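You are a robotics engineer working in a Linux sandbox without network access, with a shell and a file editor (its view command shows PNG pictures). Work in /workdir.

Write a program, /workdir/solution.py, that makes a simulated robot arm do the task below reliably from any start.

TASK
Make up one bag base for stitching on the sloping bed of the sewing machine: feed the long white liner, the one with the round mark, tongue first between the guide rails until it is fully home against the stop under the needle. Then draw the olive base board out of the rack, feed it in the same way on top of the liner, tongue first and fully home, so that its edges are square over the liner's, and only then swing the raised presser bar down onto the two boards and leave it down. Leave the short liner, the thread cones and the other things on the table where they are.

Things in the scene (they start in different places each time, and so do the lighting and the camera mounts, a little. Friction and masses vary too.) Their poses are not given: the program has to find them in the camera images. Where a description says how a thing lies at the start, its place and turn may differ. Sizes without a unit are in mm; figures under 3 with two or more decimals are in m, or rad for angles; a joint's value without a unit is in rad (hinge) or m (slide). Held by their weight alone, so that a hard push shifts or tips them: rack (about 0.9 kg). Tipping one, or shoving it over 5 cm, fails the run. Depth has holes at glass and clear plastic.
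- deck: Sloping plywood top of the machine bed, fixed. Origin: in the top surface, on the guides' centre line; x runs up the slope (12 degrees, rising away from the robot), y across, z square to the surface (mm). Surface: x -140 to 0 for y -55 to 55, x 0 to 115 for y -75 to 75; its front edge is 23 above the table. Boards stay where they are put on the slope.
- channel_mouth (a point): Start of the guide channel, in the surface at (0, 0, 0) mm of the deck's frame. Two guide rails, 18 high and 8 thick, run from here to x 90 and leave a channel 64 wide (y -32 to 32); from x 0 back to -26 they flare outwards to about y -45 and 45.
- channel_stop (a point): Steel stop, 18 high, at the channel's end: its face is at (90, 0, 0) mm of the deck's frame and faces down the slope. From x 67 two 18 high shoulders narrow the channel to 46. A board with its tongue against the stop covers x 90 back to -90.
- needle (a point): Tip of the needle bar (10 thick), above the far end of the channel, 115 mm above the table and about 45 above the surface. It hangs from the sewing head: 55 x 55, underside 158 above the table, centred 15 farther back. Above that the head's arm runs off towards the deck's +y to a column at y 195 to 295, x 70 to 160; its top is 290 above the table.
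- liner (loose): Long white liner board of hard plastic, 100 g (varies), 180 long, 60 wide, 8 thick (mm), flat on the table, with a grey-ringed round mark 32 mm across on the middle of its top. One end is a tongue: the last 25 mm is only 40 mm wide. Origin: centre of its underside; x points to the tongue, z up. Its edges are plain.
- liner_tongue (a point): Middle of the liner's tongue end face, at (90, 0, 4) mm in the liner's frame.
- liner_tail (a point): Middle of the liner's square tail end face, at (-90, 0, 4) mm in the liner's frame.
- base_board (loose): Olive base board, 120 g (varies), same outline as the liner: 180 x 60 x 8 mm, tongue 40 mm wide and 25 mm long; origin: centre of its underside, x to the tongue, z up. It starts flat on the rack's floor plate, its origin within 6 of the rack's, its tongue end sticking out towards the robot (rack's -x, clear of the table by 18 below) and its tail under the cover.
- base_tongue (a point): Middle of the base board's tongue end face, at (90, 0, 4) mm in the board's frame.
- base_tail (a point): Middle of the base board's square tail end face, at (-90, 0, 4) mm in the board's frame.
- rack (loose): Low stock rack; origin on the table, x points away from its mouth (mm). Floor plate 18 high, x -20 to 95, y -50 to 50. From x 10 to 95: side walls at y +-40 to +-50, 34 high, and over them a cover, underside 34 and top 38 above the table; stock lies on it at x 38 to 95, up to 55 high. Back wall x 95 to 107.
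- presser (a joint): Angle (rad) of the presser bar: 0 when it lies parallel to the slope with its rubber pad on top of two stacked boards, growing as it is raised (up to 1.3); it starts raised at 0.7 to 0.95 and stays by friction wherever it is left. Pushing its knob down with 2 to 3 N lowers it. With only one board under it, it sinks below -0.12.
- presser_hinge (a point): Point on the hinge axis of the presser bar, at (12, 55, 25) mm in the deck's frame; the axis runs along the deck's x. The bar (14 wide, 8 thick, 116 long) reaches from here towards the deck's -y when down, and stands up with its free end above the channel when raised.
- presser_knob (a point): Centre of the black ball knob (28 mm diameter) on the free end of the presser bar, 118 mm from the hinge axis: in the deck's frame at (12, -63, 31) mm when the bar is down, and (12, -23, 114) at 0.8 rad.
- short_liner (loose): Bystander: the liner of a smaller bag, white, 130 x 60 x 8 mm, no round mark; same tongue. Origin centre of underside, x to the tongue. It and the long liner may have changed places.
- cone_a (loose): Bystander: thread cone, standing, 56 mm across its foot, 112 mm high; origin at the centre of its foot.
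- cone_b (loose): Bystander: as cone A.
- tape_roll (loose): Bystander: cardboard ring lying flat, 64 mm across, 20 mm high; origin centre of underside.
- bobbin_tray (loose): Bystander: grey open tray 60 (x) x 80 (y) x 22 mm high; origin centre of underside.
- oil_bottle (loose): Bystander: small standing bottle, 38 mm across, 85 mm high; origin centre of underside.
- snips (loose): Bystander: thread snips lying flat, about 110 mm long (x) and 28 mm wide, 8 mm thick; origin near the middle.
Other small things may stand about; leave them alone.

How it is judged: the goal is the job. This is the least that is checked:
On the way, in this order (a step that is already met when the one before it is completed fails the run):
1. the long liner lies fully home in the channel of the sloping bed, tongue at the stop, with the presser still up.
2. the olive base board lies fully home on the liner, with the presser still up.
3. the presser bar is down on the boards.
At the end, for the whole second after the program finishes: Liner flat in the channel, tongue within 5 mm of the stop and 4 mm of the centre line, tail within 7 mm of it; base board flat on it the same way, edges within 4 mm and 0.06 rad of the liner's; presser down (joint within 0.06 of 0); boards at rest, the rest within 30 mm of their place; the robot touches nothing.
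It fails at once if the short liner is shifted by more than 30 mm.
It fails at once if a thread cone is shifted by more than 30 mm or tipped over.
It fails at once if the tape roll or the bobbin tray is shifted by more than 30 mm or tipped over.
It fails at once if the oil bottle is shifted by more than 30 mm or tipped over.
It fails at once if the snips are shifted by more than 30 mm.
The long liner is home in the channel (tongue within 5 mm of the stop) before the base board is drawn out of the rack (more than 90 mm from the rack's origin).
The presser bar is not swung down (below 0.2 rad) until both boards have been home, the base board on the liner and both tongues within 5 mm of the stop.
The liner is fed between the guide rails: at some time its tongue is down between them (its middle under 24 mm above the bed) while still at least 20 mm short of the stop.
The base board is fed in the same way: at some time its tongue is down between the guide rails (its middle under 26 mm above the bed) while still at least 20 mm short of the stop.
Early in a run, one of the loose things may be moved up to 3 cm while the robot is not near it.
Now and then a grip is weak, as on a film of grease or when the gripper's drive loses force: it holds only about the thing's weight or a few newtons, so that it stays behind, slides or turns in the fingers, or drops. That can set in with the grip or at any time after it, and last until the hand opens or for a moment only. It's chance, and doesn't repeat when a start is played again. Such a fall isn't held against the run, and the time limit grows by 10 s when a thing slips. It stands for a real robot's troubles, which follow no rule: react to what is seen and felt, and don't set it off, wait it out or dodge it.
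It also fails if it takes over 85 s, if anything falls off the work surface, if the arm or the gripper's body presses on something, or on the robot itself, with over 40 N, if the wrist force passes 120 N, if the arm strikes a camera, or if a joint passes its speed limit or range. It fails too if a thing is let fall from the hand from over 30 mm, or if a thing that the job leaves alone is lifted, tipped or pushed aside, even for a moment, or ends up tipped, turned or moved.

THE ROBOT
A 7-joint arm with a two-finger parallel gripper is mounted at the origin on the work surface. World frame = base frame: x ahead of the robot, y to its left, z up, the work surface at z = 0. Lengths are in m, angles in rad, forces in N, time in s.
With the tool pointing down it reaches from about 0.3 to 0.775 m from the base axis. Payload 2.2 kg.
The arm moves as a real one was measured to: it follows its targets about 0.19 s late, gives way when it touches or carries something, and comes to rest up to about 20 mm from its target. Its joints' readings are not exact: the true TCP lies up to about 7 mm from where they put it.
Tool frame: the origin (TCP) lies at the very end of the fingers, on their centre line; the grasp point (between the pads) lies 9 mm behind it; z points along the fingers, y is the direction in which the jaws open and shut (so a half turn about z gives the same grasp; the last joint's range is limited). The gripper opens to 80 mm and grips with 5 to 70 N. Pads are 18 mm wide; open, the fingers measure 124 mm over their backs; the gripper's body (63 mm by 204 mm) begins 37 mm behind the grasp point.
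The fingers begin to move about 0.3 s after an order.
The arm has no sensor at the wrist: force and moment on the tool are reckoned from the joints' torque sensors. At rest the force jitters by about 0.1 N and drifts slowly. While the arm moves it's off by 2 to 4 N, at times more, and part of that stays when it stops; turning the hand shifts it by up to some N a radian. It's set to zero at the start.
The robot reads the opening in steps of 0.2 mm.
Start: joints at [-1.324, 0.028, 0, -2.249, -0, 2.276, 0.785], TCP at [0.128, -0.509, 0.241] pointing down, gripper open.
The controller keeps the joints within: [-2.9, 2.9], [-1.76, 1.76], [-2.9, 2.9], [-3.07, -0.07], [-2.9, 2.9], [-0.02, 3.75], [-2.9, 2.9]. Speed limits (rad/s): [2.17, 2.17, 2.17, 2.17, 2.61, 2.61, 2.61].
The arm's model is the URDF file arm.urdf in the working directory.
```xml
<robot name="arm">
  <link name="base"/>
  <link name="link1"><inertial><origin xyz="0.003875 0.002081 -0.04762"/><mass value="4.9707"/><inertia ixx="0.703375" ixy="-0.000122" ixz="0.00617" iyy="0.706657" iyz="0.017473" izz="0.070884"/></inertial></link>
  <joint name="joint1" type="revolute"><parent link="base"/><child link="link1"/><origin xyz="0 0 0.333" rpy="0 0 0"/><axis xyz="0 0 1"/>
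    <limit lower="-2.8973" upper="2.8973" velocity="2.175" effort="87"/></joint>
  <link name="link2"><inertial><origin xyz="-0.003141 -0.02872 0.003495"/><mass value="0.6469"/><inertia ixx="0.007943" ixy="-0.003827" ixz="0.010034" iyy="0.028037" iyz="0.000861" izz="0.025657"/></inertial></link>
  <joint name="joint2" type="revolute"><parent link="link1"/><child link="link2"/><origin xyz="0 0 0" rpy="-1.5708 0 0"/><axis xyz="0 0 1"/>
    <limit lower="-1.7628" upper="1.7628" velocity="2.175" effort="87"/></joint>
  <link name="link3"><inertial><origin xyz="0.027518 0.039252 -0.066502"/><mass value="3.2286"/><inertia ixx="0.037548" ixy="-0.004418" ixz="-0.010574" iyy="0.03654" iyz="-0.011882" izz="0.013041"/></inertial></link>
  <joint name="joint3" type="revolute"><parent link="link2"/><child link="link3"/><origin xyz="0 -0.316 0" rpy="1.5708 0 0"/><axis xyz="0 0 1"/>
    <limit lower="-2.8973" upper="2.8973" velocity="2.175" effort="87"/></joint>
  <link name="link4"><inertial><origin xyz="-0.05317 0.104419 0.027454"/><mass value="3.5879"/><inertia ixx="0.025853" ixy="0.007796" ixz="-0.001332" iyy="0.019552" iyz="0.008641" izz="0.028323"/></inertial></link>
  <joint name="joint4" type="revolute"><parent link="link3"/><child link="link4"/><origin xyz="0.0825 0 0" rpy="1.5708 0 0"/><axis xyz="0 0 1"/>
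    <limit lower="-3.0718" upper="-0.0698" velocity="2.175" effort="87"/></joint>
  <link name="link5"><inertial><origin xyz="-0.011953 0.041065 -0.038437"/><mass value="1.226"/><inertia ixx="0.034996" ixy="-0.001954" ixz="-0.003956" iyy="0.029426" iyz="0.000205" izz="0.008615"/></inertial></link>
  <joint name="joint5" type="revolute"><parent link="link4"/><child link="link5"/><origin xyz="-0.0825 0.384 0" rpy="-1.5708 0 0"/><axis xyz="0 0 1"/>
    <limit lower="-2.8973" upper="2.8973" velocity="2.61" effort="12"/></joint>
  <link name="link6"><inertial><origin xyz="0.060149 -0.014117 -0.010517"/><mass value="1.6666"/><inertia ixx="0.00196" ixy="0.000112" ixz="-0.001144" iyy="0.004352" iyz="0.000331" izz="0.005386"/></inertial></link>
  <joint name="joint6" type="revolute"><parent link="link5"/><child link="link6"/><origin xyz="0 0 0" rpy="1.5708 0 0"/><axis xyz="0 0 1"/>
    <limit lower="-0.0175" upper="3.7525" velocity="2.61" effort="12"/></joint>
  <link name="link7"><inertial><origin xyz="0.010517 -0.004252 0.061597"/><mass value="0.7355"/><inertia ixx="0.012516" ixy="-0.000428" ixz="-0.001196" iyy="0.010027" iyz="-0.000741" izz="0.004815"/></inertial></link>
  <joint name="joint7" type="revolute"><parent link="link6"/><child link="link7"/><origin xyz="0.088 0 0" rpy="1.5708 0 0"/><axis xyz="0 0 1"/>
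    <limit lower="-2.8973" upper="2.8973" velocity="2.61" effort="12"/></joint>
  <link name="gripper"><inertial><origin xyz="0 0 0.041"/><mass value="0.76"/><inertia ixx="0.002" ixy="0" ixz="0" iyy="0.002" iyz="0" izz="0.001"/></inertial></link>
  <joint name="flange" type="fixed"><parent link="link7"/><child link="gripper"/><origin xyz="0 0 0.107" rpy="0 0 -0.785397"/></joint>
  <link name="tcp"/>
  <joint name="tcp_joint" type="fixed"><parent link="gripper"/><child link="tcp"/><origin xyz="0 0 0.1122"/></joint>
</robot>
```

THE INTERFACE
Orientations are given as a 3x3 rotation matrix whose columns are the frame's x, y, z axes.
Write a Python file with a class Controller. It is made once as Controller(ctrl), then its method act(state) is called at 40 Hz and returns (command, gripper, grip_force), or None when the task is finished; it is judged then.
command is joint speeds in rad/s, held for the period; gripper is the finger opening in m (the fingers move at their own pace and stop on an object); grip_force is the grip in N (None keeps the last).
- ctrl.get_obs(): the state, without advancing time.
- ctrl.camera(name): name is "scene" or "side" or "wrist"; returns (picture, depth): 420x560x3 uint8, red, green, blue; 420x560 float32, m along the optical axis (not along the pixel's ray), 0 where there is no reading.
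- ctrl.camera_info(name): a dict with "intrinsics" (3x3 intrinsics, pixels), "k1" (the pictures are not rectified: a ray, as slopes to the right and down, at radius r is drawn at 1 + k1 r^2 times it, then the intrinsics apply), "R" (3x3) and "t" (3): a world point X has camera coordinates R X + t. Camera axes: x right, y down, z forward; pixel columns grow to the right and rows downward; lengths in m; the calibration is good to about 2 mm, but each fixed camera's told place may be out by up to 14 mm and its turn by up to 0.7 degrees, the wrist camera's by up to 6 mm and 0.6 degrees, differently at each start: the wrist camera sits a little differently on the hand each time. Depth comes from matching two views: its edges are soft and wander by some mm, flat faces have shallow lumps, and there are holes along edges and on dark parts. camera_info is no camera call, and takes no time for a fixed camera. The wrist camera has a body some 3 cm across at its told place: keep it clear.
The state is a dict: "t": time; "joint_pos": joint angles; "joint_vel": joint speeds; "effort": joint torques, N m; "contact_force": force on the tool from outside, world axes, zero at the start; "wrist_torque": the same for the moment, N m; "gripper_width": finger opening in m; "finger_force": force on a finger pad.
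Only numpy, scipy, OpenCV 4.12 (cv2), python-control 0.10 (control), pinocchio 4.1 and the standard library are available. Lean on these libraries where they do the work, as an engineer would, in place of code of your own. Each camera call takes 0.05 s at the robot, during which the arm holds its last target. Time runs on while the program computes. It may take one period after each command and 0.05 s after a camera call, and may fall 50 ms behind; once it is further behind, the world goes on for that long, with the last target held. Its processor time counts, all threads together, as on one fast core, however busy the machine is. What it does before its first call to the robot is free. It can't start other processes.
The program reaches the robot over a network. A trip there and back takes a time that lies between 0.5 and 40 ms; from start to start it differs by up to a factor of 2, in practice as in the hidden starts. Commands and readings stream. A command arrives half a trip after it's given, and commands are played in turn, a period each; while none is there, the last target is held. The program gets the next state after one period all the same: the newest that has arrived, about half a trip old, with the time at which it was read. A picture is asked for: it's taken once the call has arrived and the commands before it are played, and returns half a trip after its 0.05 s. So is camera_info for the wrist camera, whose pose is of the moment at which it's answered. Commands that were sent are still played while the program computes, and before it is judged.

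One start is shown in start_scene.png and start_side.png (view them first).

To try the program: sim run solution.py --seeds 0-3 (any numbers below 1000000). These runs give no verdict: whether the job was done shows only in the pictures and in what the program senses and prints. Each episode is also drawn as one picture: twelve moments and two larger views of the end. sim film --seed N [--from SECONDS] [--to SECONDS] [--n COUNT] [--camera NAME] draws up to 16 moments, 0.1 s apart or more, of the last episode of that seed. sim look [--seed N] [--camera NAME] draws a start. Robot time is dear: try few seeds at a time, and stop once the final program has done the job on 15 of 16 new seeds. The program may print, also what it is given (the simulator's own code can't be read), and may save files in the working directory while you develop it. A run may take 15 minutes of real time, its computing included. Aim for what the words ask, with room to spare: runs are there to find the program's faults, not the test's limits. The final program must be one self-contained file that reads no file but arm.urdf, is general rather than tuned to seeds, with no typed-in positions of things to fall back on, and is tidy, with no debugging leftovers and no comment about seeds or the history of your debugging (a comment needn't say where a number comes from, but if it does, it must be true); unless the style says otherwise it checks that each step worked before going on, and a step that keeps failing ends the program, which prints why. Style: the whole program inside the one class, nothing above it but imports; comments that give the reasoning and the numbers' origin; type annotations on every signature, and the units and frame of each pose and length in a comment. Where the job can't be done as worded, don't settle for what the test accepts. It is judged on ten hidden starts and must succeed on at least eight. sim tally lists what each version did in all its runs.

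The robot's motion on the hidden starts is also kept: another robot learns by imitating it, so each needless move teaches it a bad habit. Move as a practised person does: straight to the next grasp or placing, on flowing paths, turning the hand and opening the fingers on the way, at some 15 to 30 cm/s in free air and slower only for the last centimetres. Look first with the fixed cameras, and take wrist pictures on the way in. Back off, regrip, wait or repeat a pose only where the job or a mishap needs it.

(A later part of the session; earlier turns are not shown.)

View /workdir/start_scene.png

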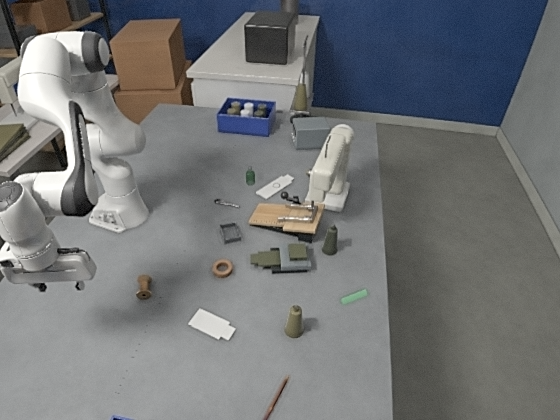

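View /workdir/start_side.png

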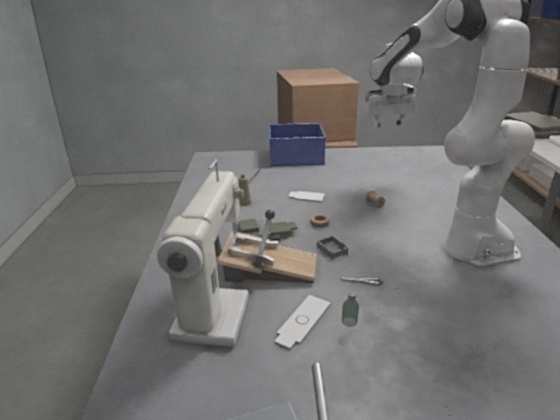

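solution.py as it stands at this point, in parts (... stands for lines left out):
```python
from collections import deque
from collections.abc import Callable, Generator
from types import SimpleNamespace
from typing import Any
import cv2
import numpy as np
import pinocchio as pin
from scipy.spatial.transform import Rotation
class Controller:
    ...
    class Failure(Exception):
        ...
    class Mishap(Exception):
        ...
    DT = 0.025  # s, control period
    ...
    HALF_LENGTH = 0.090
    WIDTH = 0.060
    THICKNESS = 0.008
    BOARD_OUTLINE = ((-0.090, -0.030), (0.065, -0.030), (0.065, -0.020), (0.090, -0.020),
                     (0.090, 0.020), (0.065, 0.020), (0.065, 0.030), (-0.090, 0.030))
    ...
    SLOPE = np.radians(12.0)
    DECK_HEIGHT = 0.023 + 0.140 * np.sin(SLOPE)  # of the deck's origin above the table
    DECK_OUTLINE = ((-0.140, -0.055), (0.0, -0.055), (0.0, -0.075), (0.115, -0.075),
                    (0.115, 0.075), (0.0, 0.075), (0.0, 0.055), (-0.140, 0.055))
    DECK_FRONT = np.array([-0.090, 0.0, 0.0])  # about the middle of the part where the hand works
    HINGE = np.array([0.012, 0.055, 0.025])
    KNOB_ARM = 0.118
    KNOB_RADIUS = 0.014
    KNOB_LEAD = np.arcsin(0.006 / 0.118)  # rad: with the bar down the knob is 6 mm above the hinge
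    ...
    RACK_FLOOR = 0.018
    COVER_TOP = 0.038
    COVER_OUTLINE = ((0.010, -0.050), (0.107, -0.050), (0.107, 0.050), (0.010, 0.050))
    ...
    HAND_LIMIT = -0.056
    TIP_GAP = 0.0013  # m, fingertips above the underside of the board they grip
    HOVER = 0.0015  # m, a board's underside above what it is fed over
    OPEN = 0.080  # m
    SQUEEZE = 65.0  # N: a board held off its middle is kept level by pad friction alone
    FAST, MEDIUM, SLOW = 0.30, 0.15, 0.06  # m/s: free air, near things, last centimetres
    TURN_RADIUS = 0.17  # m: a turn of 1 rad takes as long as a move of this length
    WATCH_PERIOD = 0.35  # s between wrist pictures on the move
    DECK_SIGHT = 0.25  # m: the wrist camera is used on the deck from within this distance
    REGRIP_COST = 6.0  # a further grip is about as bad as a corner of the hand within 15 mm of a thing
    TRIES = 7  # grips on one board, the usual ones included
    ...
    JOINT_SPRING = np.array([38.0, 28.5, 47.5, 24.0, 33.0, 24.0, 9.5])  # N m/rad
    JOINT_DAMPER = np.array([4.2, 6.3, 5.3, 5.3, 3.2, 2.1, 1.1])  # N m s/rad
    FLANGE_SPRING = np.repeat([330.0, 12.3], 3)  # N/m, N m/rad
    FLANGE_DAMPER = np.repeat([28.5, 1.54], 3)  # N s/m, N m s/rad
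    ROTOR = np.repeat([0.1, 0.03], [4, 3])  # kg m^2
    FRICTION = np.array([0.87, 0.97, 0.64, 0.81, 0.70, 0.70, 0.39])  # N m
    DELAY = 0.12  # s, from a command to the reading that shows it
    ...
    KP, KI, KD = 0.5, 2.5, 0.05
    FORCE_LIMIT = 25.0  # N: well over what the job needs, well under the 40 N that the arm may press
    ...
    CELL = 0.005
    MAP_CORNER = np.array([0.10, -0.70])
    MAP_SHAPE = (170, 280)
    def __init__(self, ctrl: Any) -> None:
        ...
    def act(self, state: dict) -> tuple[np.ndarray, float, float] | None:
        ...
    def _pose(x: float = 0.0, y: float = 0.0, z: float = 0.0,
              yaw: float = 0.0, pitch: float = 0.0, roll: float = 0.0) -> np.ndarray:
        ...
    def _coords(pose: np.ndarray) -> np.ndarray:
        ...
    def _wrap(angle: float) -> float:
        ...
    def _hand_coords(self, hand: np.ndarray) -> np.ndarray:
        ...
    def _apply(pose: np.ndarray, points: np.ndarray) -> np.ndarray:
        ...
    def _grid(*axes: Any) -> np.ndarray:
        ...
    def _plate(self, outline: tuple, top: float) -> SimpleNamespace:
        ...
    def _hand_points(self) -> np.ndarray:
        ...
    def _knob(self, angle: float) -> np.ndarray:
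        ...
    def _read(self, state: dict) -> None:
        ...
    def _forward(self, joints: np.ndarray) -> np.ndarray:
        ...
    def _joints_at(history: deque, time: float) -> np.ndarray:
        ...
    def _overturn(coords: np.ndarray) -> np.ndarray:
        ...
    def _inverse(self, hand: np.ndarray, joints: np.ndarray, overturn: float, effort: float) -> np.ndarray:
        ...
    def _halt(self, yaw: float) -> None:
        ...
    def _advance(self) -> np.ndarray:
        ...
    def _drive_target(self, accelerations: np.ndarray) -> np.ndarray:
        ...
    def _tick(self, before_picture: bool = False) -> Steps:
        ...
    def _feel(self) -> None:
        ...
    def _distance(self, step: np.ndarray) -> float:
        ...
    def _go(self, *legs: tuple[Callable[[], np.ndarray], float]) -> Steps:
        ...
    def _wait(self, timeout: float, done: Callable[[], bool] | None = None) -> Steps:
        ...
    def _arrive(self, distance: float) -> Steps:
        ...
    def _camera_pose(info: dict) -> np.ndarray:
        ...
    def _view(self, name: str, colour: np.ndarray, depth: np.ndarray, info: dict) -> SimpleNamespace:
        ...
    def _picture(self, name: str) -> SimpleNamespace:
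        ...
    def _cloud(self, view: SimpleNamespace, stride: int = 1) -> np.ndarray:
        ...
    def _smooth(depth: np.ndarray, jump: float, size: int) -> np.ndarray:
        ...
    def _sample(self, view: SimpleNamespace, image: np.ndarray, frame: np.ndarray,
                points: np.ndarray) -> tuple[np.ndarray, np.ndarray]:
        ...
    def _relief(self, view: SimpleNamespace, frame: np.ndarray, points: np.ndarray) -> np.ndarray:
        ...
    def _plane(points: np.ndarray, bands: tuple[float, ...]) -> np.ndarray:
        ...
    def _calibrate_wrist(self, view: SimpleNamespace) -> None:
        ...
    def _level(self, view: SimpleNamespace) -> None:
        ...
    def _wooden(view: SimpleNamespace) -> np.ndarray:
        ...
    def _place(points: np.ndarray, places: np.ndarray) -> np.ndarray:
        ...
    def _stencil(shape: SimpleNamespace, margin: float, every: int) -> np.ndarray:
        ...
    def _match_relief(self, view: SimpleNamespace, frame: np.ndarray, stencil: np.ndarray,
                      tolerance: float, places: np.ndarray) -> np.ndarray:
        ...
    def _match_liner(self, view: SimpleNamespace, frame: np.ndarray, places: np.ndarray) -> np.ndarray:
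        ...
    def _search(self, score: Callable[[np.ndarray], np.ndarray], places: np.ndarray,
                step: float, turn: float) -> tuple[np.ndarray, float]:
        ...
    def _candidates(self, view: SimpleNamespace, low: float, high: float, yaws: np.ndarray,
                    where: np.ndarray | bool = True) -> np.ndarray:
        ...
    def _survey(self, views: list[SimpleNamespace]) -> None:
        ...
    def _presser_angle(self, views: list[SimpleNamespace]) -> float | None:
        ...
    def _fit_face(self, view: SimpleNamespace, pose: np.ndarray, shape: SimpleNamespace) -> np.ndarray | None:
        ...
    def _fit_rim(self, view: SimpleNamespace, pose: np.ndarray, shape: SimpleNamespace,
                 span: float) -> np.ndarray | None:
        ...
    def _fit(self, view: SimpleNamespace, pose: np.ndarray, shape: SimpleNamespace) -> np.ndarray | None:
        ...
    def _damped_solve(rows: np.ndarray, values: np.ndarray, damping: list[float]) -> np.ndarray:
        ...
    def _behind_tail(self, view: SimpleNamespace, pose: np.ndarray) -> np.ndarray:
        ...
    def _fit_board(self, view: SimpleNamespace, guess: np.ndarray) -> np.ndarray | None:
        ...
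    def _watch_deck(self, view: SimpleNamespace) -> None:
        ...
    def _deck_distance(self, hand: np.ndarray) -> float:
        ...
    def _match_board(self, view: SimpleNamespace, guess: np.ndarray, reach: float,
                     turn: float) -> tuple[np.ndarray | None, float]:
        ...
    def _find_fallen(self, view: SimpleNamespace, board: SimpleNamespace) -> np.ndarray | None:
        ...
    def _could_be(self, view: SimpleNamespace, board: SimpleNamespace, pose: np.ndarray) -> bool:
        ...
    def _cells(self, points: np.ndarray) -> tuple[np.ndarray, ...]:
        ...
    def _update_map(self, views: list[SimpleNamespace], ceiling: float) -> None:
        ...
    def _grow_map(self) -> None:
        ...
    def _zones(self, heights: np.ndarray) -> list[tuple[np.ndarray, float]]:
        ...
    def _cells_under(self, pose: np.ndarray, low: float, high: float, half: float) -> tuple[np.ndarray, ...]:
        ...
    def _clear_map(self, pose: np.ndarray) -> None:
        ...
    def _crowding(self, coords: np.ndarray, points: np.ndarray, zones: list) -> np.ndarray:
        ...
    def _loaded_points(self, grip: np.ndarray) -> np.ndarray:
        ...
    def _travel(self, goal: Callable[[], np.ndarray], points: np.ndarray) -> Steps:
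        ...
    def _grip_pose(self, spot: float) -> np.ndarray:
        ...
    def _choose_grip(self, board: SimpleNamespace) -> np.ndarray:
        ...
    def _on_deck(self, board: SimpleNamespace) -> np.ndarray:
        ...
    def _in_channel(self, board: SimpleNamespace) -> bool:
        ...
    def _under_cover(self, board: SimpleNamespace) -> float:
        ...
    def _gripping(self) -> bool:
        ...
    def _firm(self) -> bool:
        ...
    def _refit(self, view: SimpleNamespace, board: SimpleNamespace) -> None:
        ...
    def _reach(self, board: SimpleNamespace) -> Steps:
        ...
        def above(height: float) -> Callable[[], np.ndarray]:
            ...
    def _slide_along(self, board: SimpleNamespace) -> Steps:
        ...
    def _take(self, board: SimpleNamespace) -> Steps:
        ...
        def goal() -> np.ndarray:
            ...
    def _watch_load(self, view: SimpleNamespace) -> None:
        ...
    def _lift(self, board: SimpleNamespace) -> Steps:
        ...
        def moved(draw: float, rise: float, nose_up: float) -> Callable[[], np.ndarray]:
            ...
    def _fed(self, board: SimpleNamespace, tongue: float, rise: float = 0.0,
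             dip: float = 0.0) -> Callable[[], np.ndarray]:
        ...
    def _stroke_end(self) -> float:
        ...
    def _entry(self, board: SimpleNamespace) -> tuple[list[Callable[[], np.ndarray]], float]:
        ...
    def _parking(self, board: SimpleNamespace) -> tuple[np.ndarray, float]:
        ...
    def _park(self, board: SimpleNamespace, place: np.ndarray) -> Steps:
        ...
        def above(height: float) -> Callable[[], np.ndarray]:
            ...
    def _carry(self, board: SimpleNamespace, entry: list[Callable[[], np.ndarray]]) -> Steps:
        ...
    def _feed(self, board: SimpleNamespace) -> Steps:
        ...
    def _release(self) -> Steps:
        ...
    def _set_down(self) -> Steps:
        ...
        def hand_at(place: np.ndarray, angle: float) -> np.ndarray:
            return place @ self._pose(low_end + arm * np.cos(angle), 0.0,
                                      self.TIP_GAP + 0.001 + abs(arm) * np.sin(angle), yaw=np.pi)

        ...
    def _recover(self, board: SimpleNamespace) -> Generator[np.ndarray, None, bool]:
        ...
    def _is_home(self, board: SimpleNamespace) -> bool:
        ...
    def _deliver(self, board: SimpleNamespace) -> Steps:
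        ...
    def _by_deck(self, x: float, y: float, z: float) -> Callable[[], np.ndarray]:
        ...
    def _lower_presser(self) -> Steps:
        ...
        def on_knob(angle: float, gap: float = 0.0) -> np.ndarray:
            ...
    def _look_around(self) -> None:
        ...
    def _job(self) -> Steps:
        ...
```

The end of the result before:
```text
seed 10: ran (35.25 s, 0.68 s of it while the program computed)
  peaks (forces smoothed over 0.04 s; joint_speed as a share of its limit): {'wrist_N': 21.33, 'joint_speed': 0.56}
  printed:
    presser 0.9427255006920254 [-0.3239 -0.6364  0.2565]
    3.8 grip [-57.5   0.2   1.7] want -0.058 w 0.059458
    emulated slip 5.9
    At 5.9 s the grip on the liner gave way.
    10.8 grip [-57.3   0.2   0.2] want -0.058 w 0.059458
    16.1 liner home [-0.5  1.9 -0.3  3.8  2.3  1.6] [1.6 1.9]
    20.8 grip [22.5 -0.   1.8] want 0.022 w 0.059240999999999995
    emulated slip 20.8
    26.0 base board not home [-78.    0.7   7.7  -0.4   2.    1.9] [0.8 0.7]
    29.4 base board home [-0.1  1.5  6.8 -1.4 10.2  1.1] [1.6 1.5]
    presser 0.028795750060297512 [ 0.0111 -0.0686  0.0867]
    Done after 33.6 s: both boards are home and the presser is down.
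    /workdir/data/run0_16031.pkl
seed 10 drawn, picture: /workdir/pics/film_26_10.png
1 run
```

```bash
cd /workdir/dev && python3 show.py 0 3 30; cd ..; sim film --seed 10 --from 5.6 --to 11.5 --n 16 --camera side; sim tally | tail -2
```

View /workdir/m1.png

View /workdir/m0.png

```text
4.3    load [ -57.6    0.     1.8 3141.6   11.1    0. ]
4.7    load [ -57.6    0.     1.8 3141.6    8.8    0. ]
5.2    load [ -57.5    0.     1.8 3141.6    8.8    0. ]
5.6    load [ -57.5    0.     1.8 3141.6    8.9    0. ]
10.0    board (array([ 2.3,  0.7, -0.1,  1.1, -9.1,  7.2]), 'hand in board', array([-59.4,  -2.3,   1. ,  -0.5,   8.8, -11.4]))
10.2    board (array([-0.1,  0.2, -0.7,  6.1,  5.1, -1.3]), 'hand in board', array([-59.1,  -4.3,   2.1,  -6.7,   3.4, -12. ]))
11.2    load [ -57.2    0.     0.1 3141.6    5.2    0. ]
11.7    load [ -57.2    0.     0.1 3141.6    4.7    0. ]
12.1    load [ -57.1    0.     0.1 3141.6    3.8   -0. ]
12.6    load [ -57.1    0.     0.1 3141.6    5.7    0. ]
13.1    load [ -57.1    0.     0.1 3141.6    4.3    0. ]
14.9 deck  [ 1.1 -0.8 -0.   5.1  1.7 -5.6] hand [-92.   1.  31.]
15.4 deck  [ 0.3  0.1 -0.3 -0.1  4.3  1.3] hand [-72.   2.   8.]
16.1 deck  [-0.2  0.1 -1.  -1.1  8.  -0.3] hand [-52.   4.   2.]
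16.1    board (array([-0.5,  1.9, -0.3,  3.8,  2.3,  1.6]), 'hand in board', array([-50.9,   1.9,   3.2,   6.6, -15.7,   4. ]))
19.3    board (array([-0.1, -1.9,  0.3, -5.2,  2.9, 10.6]), 'hand in board', array([ 16.8, -13.2,  93.7,  11.5,  -3.7, -10.2]))
19.9    board (array([-0.3, -0.4, -0.1,  0.9,  1.8,  1.1]), 'hand in board', array([21.5, -0.4, 28.6, -1.3, -2.5, -1.1]))
21.2    load [  22.     0.     2.7 3141.6    4.3   -0. ]
21.7    load [  22.     0.     4.2 3141.6   23.8    0. ]
22.2    load [  22.     0.     4.2 3141.6   15.5    0. ]
22.6    load [  22.     0.     4.1 3141.6   15.5    0. ]
23.1    load [  22.     0.     4.1 3141.6   16.5    0. ]
23.5    load [  22.     0.     4.1 3141.6   15.9    0. ]
24.0    load [  22.     0.     4.1 3141.6   16.4    0. ]
24.4 deck  [ 1.5 -0.4 -0.8 12.9  7.1 -1.2] hand [-120.  -14.   59.]
24.4    load [  21.9    0.     4.1 3141.6   15.3    0. ]
24.9 deck  [ 0.8 -0.6 -0.6  2.9  6.9 -4.8] hand [-83.  -1.  30.]
26.0 deck  [-0.   0.3 -0.9  0.5  7.7 -0.3] hand [-55.   1.  13.]
26.0    board (array([-0. ,  0.7, -0.3, -0.4,  2. ,  1.9]), 'hand in board', array([ 23. ,  -0.3,   5.4,   2.9, -18.3,  -6. ]))
26.7    board (array([-0.2, -0.1,  0.3, -5. ,  0.8,  0.2]), 'hand in board', array([-31.4,   0.1,   8. ,   5.3,  -5.2,  -1.1]))
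28.2 deck  [-0.4  0.7 -0.9  0.3 12.6  5.4] hand [-122.    2.   10.]
28.6 deck  [-0.2  0.5 -0.7  1.8  8.4  1.3] hand [-80.   2.  10.]
29.4 deck  [0. 0. 0. 0. 0. 0.] hand [-55.   2.  10.]
29.4    board (array([-0.1,  1.5, -1.2, -1.4, 10.2,  1.1]), 'hand in board', array([-54.9,   0.6,   2.7,   2.5,  -2.5,   1.1]))
picture: /workdir/pics/part_12_10.png
version 7, dev/slip.py: 1 runs, on seeds 10; peak wrist force 21 N, highest fall 0 mm, largest shift of a thing to be left alone 0 mm
The program as it stands hasn't run.
```

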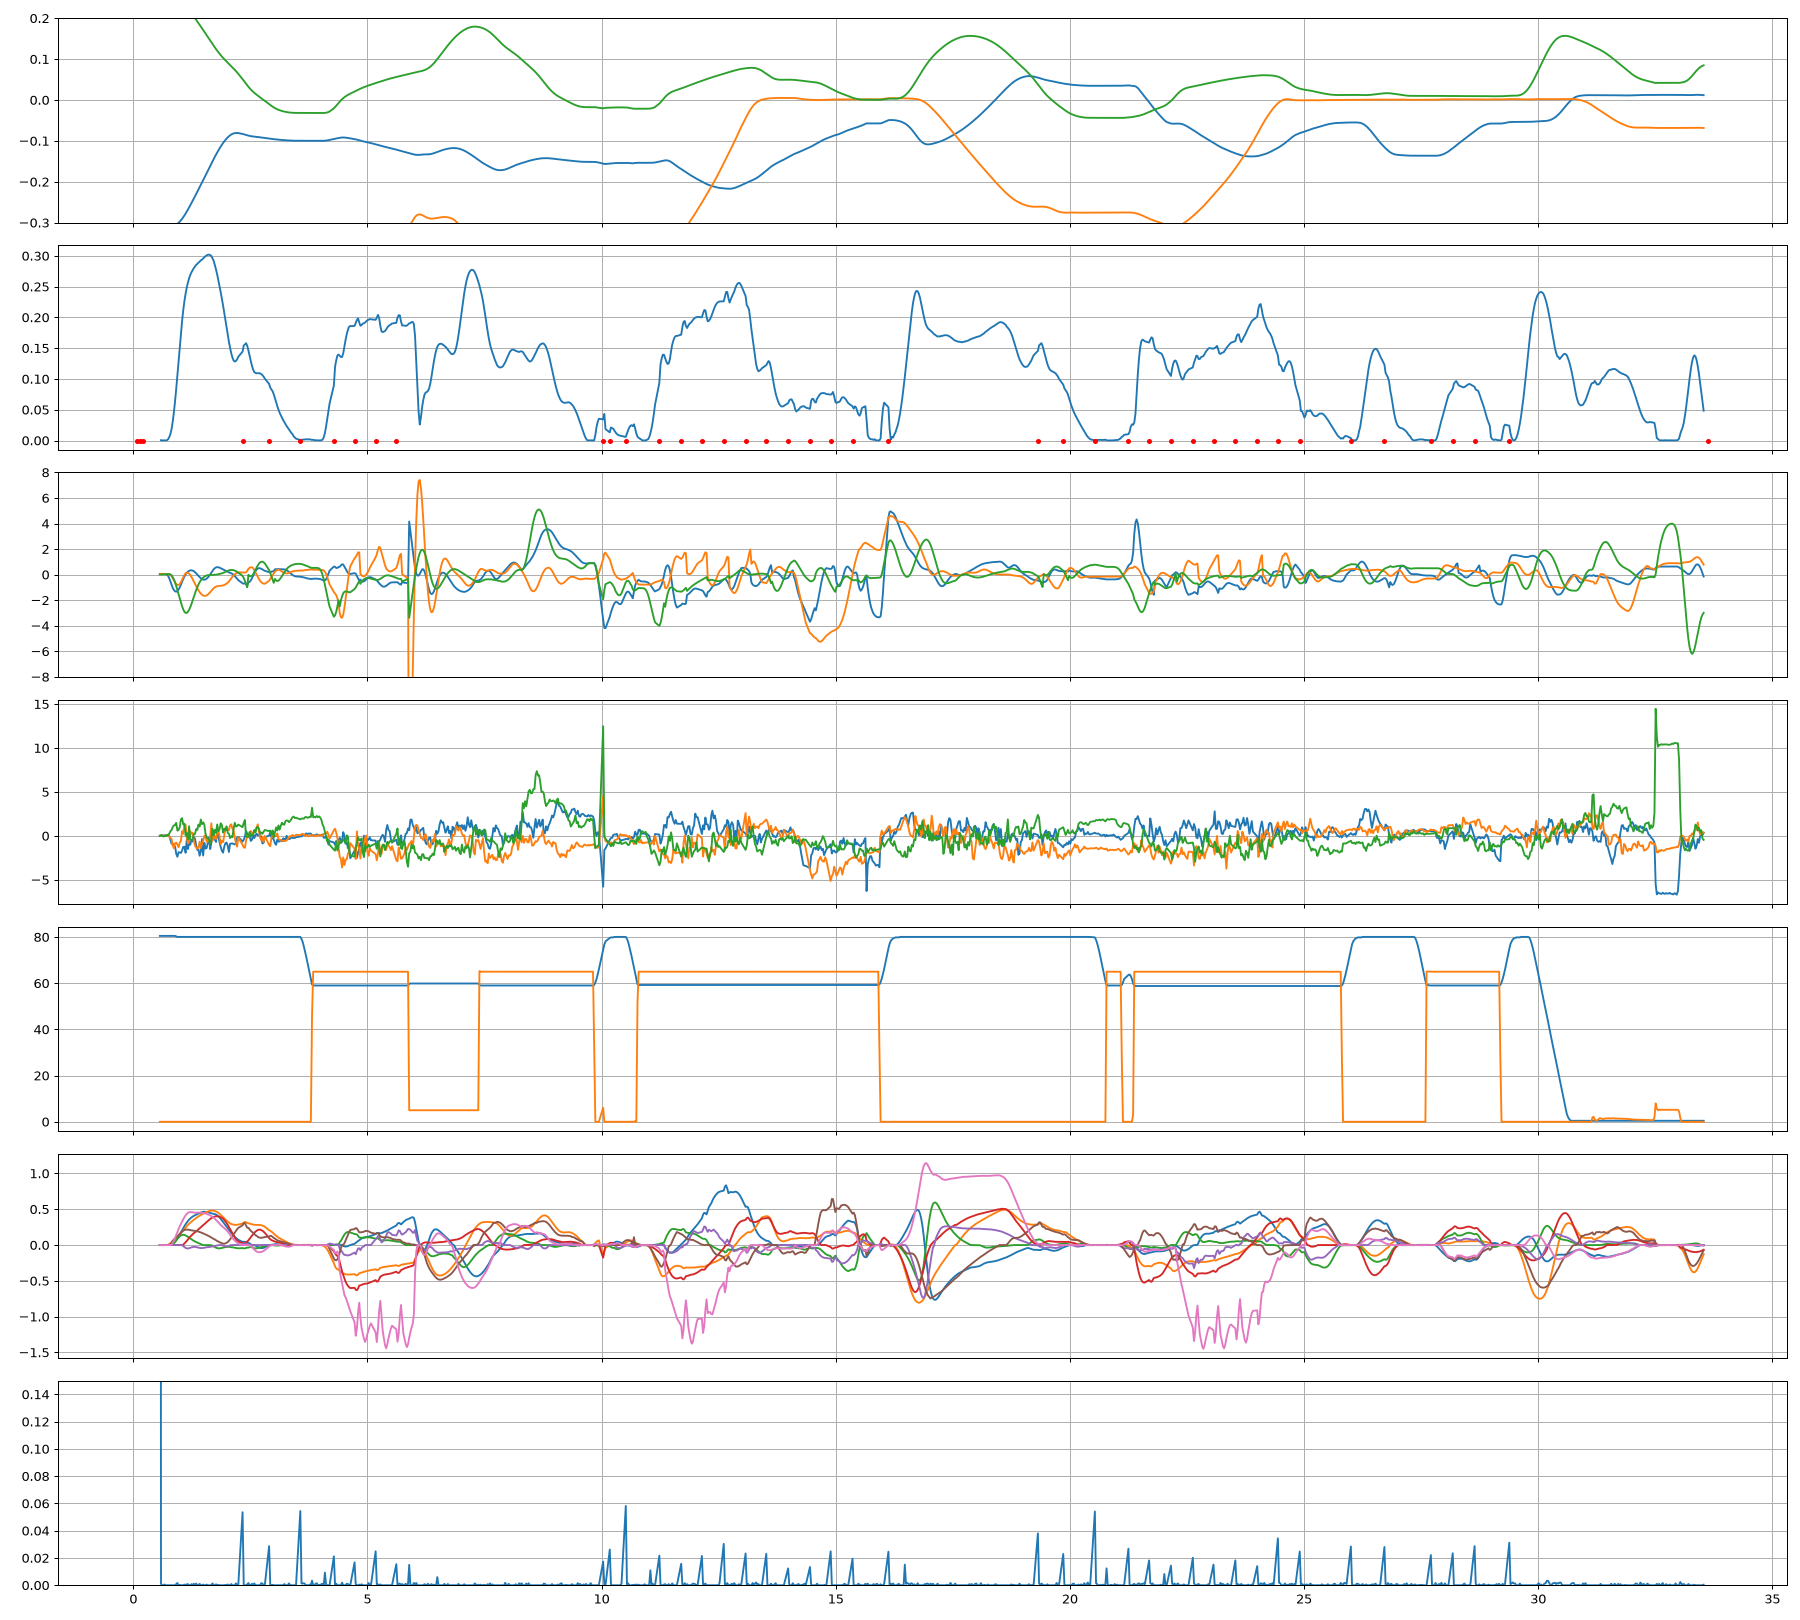

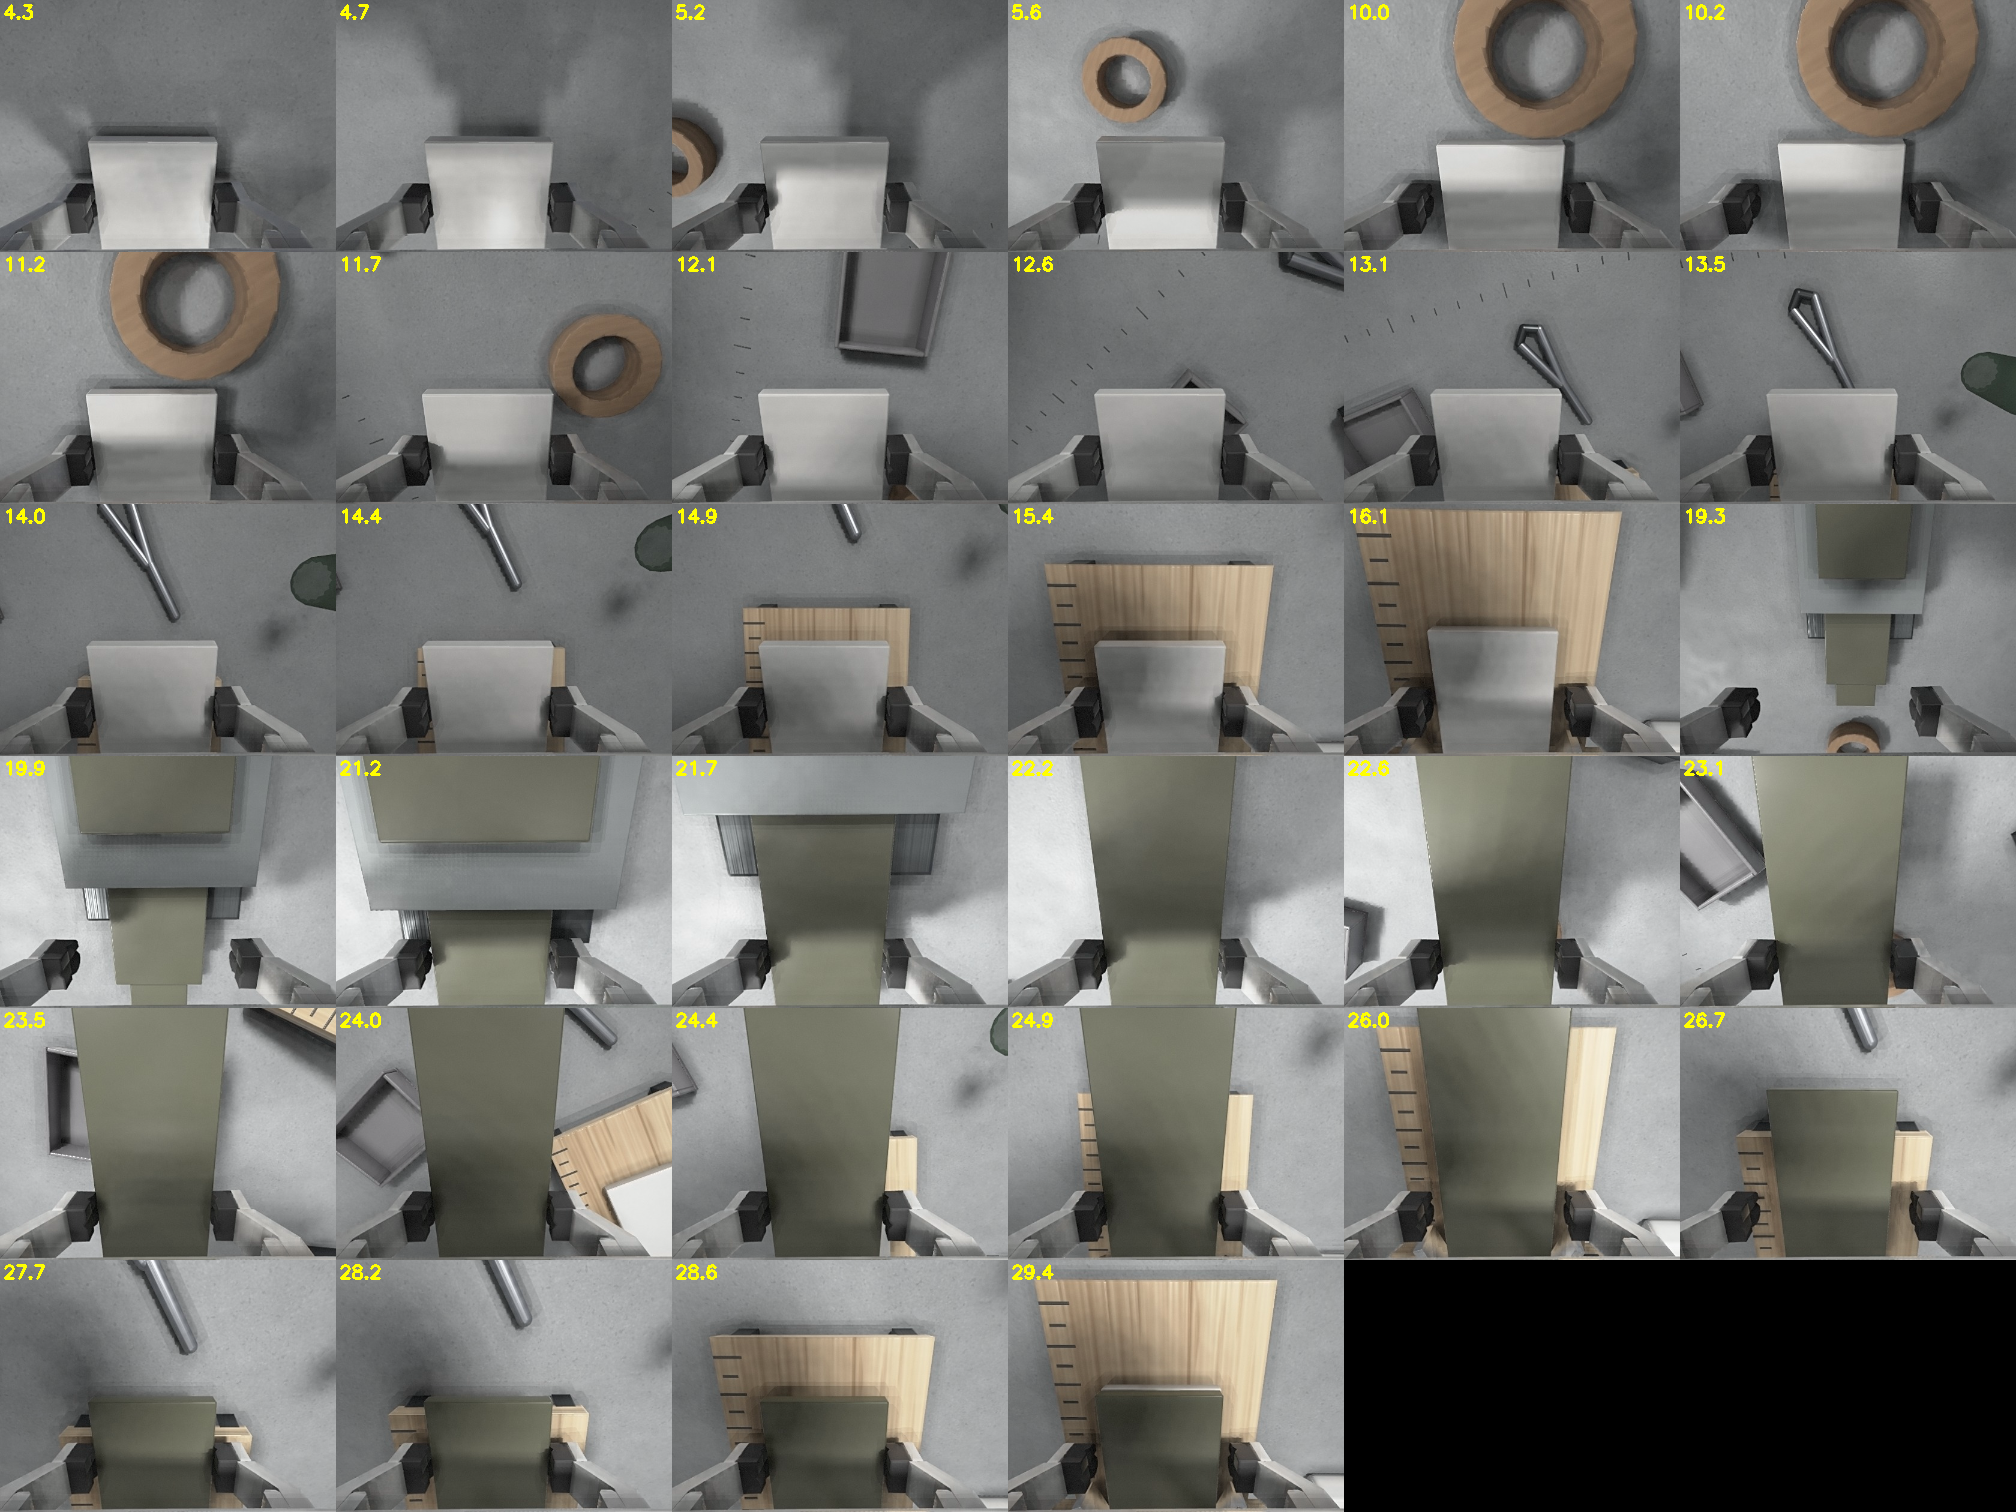

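```bash
cd /workdir && sed -i 's/self.TIP_GAP + 0.001 + abs(arm)/self.TIP_GAP + 0.003 + abs(arm)/' solution.py && cat > dev/slip_tail.py <<'E'

_Tr=Controller
class Controller(_Tr):
    # development only: lets go once while the liner is carried and once while the base board is half drawn
    def act(s,state):
        r=super().act(state)
        if r is None: return r
        s.ev=getattr(s,'ev',{});t=state['t']
        if s.held is s.liner and 'a' not in s.ev and s.watch==s._watch_load and s.hand[2,3]>0.02: s.ev['a']=t;print('emulated drop',round(t,1))
        if s.held is s.base and 'b' not in s.ev and s.watch==s._watch_load and 0.004<s._apply(np.linalg.inv(s.base.pose),s.hand[:3,3])[0]-s.grip[0,3]: s.ev['b']=t;print('emulated drop',round(t,1))
        if any(t-v<0.5 for v in s.ev.values()): return r[0],0.08,r[2]
        return r
E
cat solution.py dev/trace_tail.py dev/slip_tail.py > dev/slip.py; mv data/run* data/old; sim run dev/slip.py --seeds 5; cd dev; python3 show.py 0 3 60 | grep -v load
```

View /workdir/m0.png

```text
seed 5: ran (37.96 s, 0.78 s of it while the program computed)
  peaks (forces smoothed over 0.04 s; joint_speed as a share of its limit): {'wrist_N': 11.85, 'joint_speed': 0.83}
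  printed:
    presser 0.8841430665987345 [-0.3919 -0.5708  0.2713]
    6.1 grip [-57.9   0.7   1.7] want -0.058 w 0.059458
    emulated drop 6.6
    At 6.9 s the grip on the liner gave way.
    At 7.0 s the liner slid out of the fingers.
    10.3 grip [-57.5   0.1   1.8] want -0.058 w 0.059458
    15.7 liner home [-0.6 -1.2 -0.2 -1.3  1.8  2.3] [-1.1 -1.2]
    20.5 grip [14.4  0.6  1.8] want 0.014 w 0.059458
    emulated drop 21.1
    At 21.6 s the base board slid out of the fingers.
    23.1 grip [-0.1  0.   0.7] want 0.0 w 0.059675
    29.1 base board not home [-56.   -2.1   8.   -5.4   0.8   1.5] [-1.6 -2.1]
    32.1 base board home [-0.1 -1.7  8.1 -1.5 -2.5  0.2] [-1.6 -1.7]
    presser 0.03921141788974079 [ 0.0106 -0.0685  0.0854]
    Done after 36.2 s: both boards are home and the presser is down.
    /workdir/data/run0_19219.pkl
seed 5 drawn, picture: /workdir/pics/film_27_5.png
1 run
3.2 deck  [ 2.4 -5.2  0.1 -9.2  2.7 -8.7] hand [-153.   -5.  142.]
3.7 deck  [ 1.2 -2.8  1.1 -5.8  1.2 -4.9] hand [-104.  115.  114.]
4.7    board (array([  2.8,  -0.7,  -0.3, -23.5,  17.3,   4.7]), 'hand in board', array([-52.8,   7.2,  93.1,  22.9, -19.1,  -1.7]))
5.2    board (array([ 1. , -1. ,  0.3,  3.6, -1.5, -1.5]), 'hand in board', array([-58.7,   1.8,  27.4,   0.7,  -0.8,   1.6]))
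7.1    board None
7.9    board (array([ 3.2,  1.3,  0. ,  7.6, -0.1, -0.6]), 'hand in board', array([-10. ,  -5.3, 179.3,  75.6, -13.9,  -9.1]))
8.9    board (array([ 3.9, -2.6, -0.4,  5.1, -0.3, -2. ]), 'hand in board', array([-60.3,   1.4,  94.6,  -4.3,  -0.1,   0.9]))
9.4    board (array([ 0.8, -1.1, -0.6, -3.4, -1.6,  4.2]), 'hand in board', array([-59.8,   1.4,  28.9,   1.8,   2.2,  -3.9]))
14.5 deck  [ 0.5 -1.2 -0.5  0.   6.  -2.6] hand [-109.   -1.   28.]
14.9 deck  [ 0.3 -0.4  0.3 -1.6 -0.6 -0.8] hand [-78.  -1.   9.]
15.7 deck  [ 0.3  0.2 -0.2  1.3  1.5  1.1] hand [-54.  -0.   3.]
15.7    board (array([-0.6, -1.2, -0.2, -1.3,  1.8,  2.3]), 'hand in board', array([-53.5,   0.8,   3.2,  -2.5, -13.1,  -4.5]))
19.1    board (array([ -3. ,   1.8,   0.2, -33. ,  12.7,   9.5]), 'hand in board', array([ 20.4,  -1.1,  92.3,  41.1, -14.8,  -9.3]))
19.6    board (array([ 0. , -1.1,  0.1,  2.7, -1.8,  0.8]), 'hand in board', array([13.8,  0.5, 28.7,  6. ,  0.2, -2.4]))
21.7    board (array([ -3.7,  -0.6, -12.2,   3.4, 185.3,  -4.9]), 'hand in board', array([  23.8,    0.6,   19.4,   -4. , -189.4,    6.4]))
22.2    board (array([-0. , -0.8, -0.2, -0.7,  2.5, -4.4]), 'hand in board', array([ 18.2,   1.5,  12.9,  -1.6, -71.1,   6.6]))
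27.7 deck  [ 0.5 -1.5 -0.1 -1.5  3.2 -3.6] hand [-103.   -1.   31.]
28.2 deck  [ 0.9 -0.7  0.7  3.5 -7.  -5.1] hand [-78.  -2.  25.]
29.1 deck  [ 0.9  0.2 -0.1  1.6  0.5  1.6] hand [-55.  -2.   9.]
29.1    board (array([-0. , -2.1,  0. , -5.4,  0.8,  1.5]), 'hand in board', array([ 0.5,  0.4,  1.2,  7.6, -7. , -7.9]))
29.7    board (array([ 2.1, -0.2,  0.1,  0.2,  0.5, -0.4]), 'hand in board', array([-34.1,   0.4,   6.4,   3. ,  -3.1,  -2.1]))
30.7 deck  [-0.1 -0.4 -0.  -2.3  3.7  3.1] hand [-111.   -2.   10.]
31.2 deck  [-0.  -0.4  0.2 -3.1  1.3  2.3] hand [-98.  -2.  10.]
32.1 deck  [ 0. -0.  0.  0.  0. -0.] hand [-55.  -1.  11.]
32.1    board (array([-0.1, -1.7,  0.1, -1.5, -2.5,  0.2]), 'hand in board', array([-54.5,   0.3,   2.7,  -1.9,   2. ,   1.7]))
```

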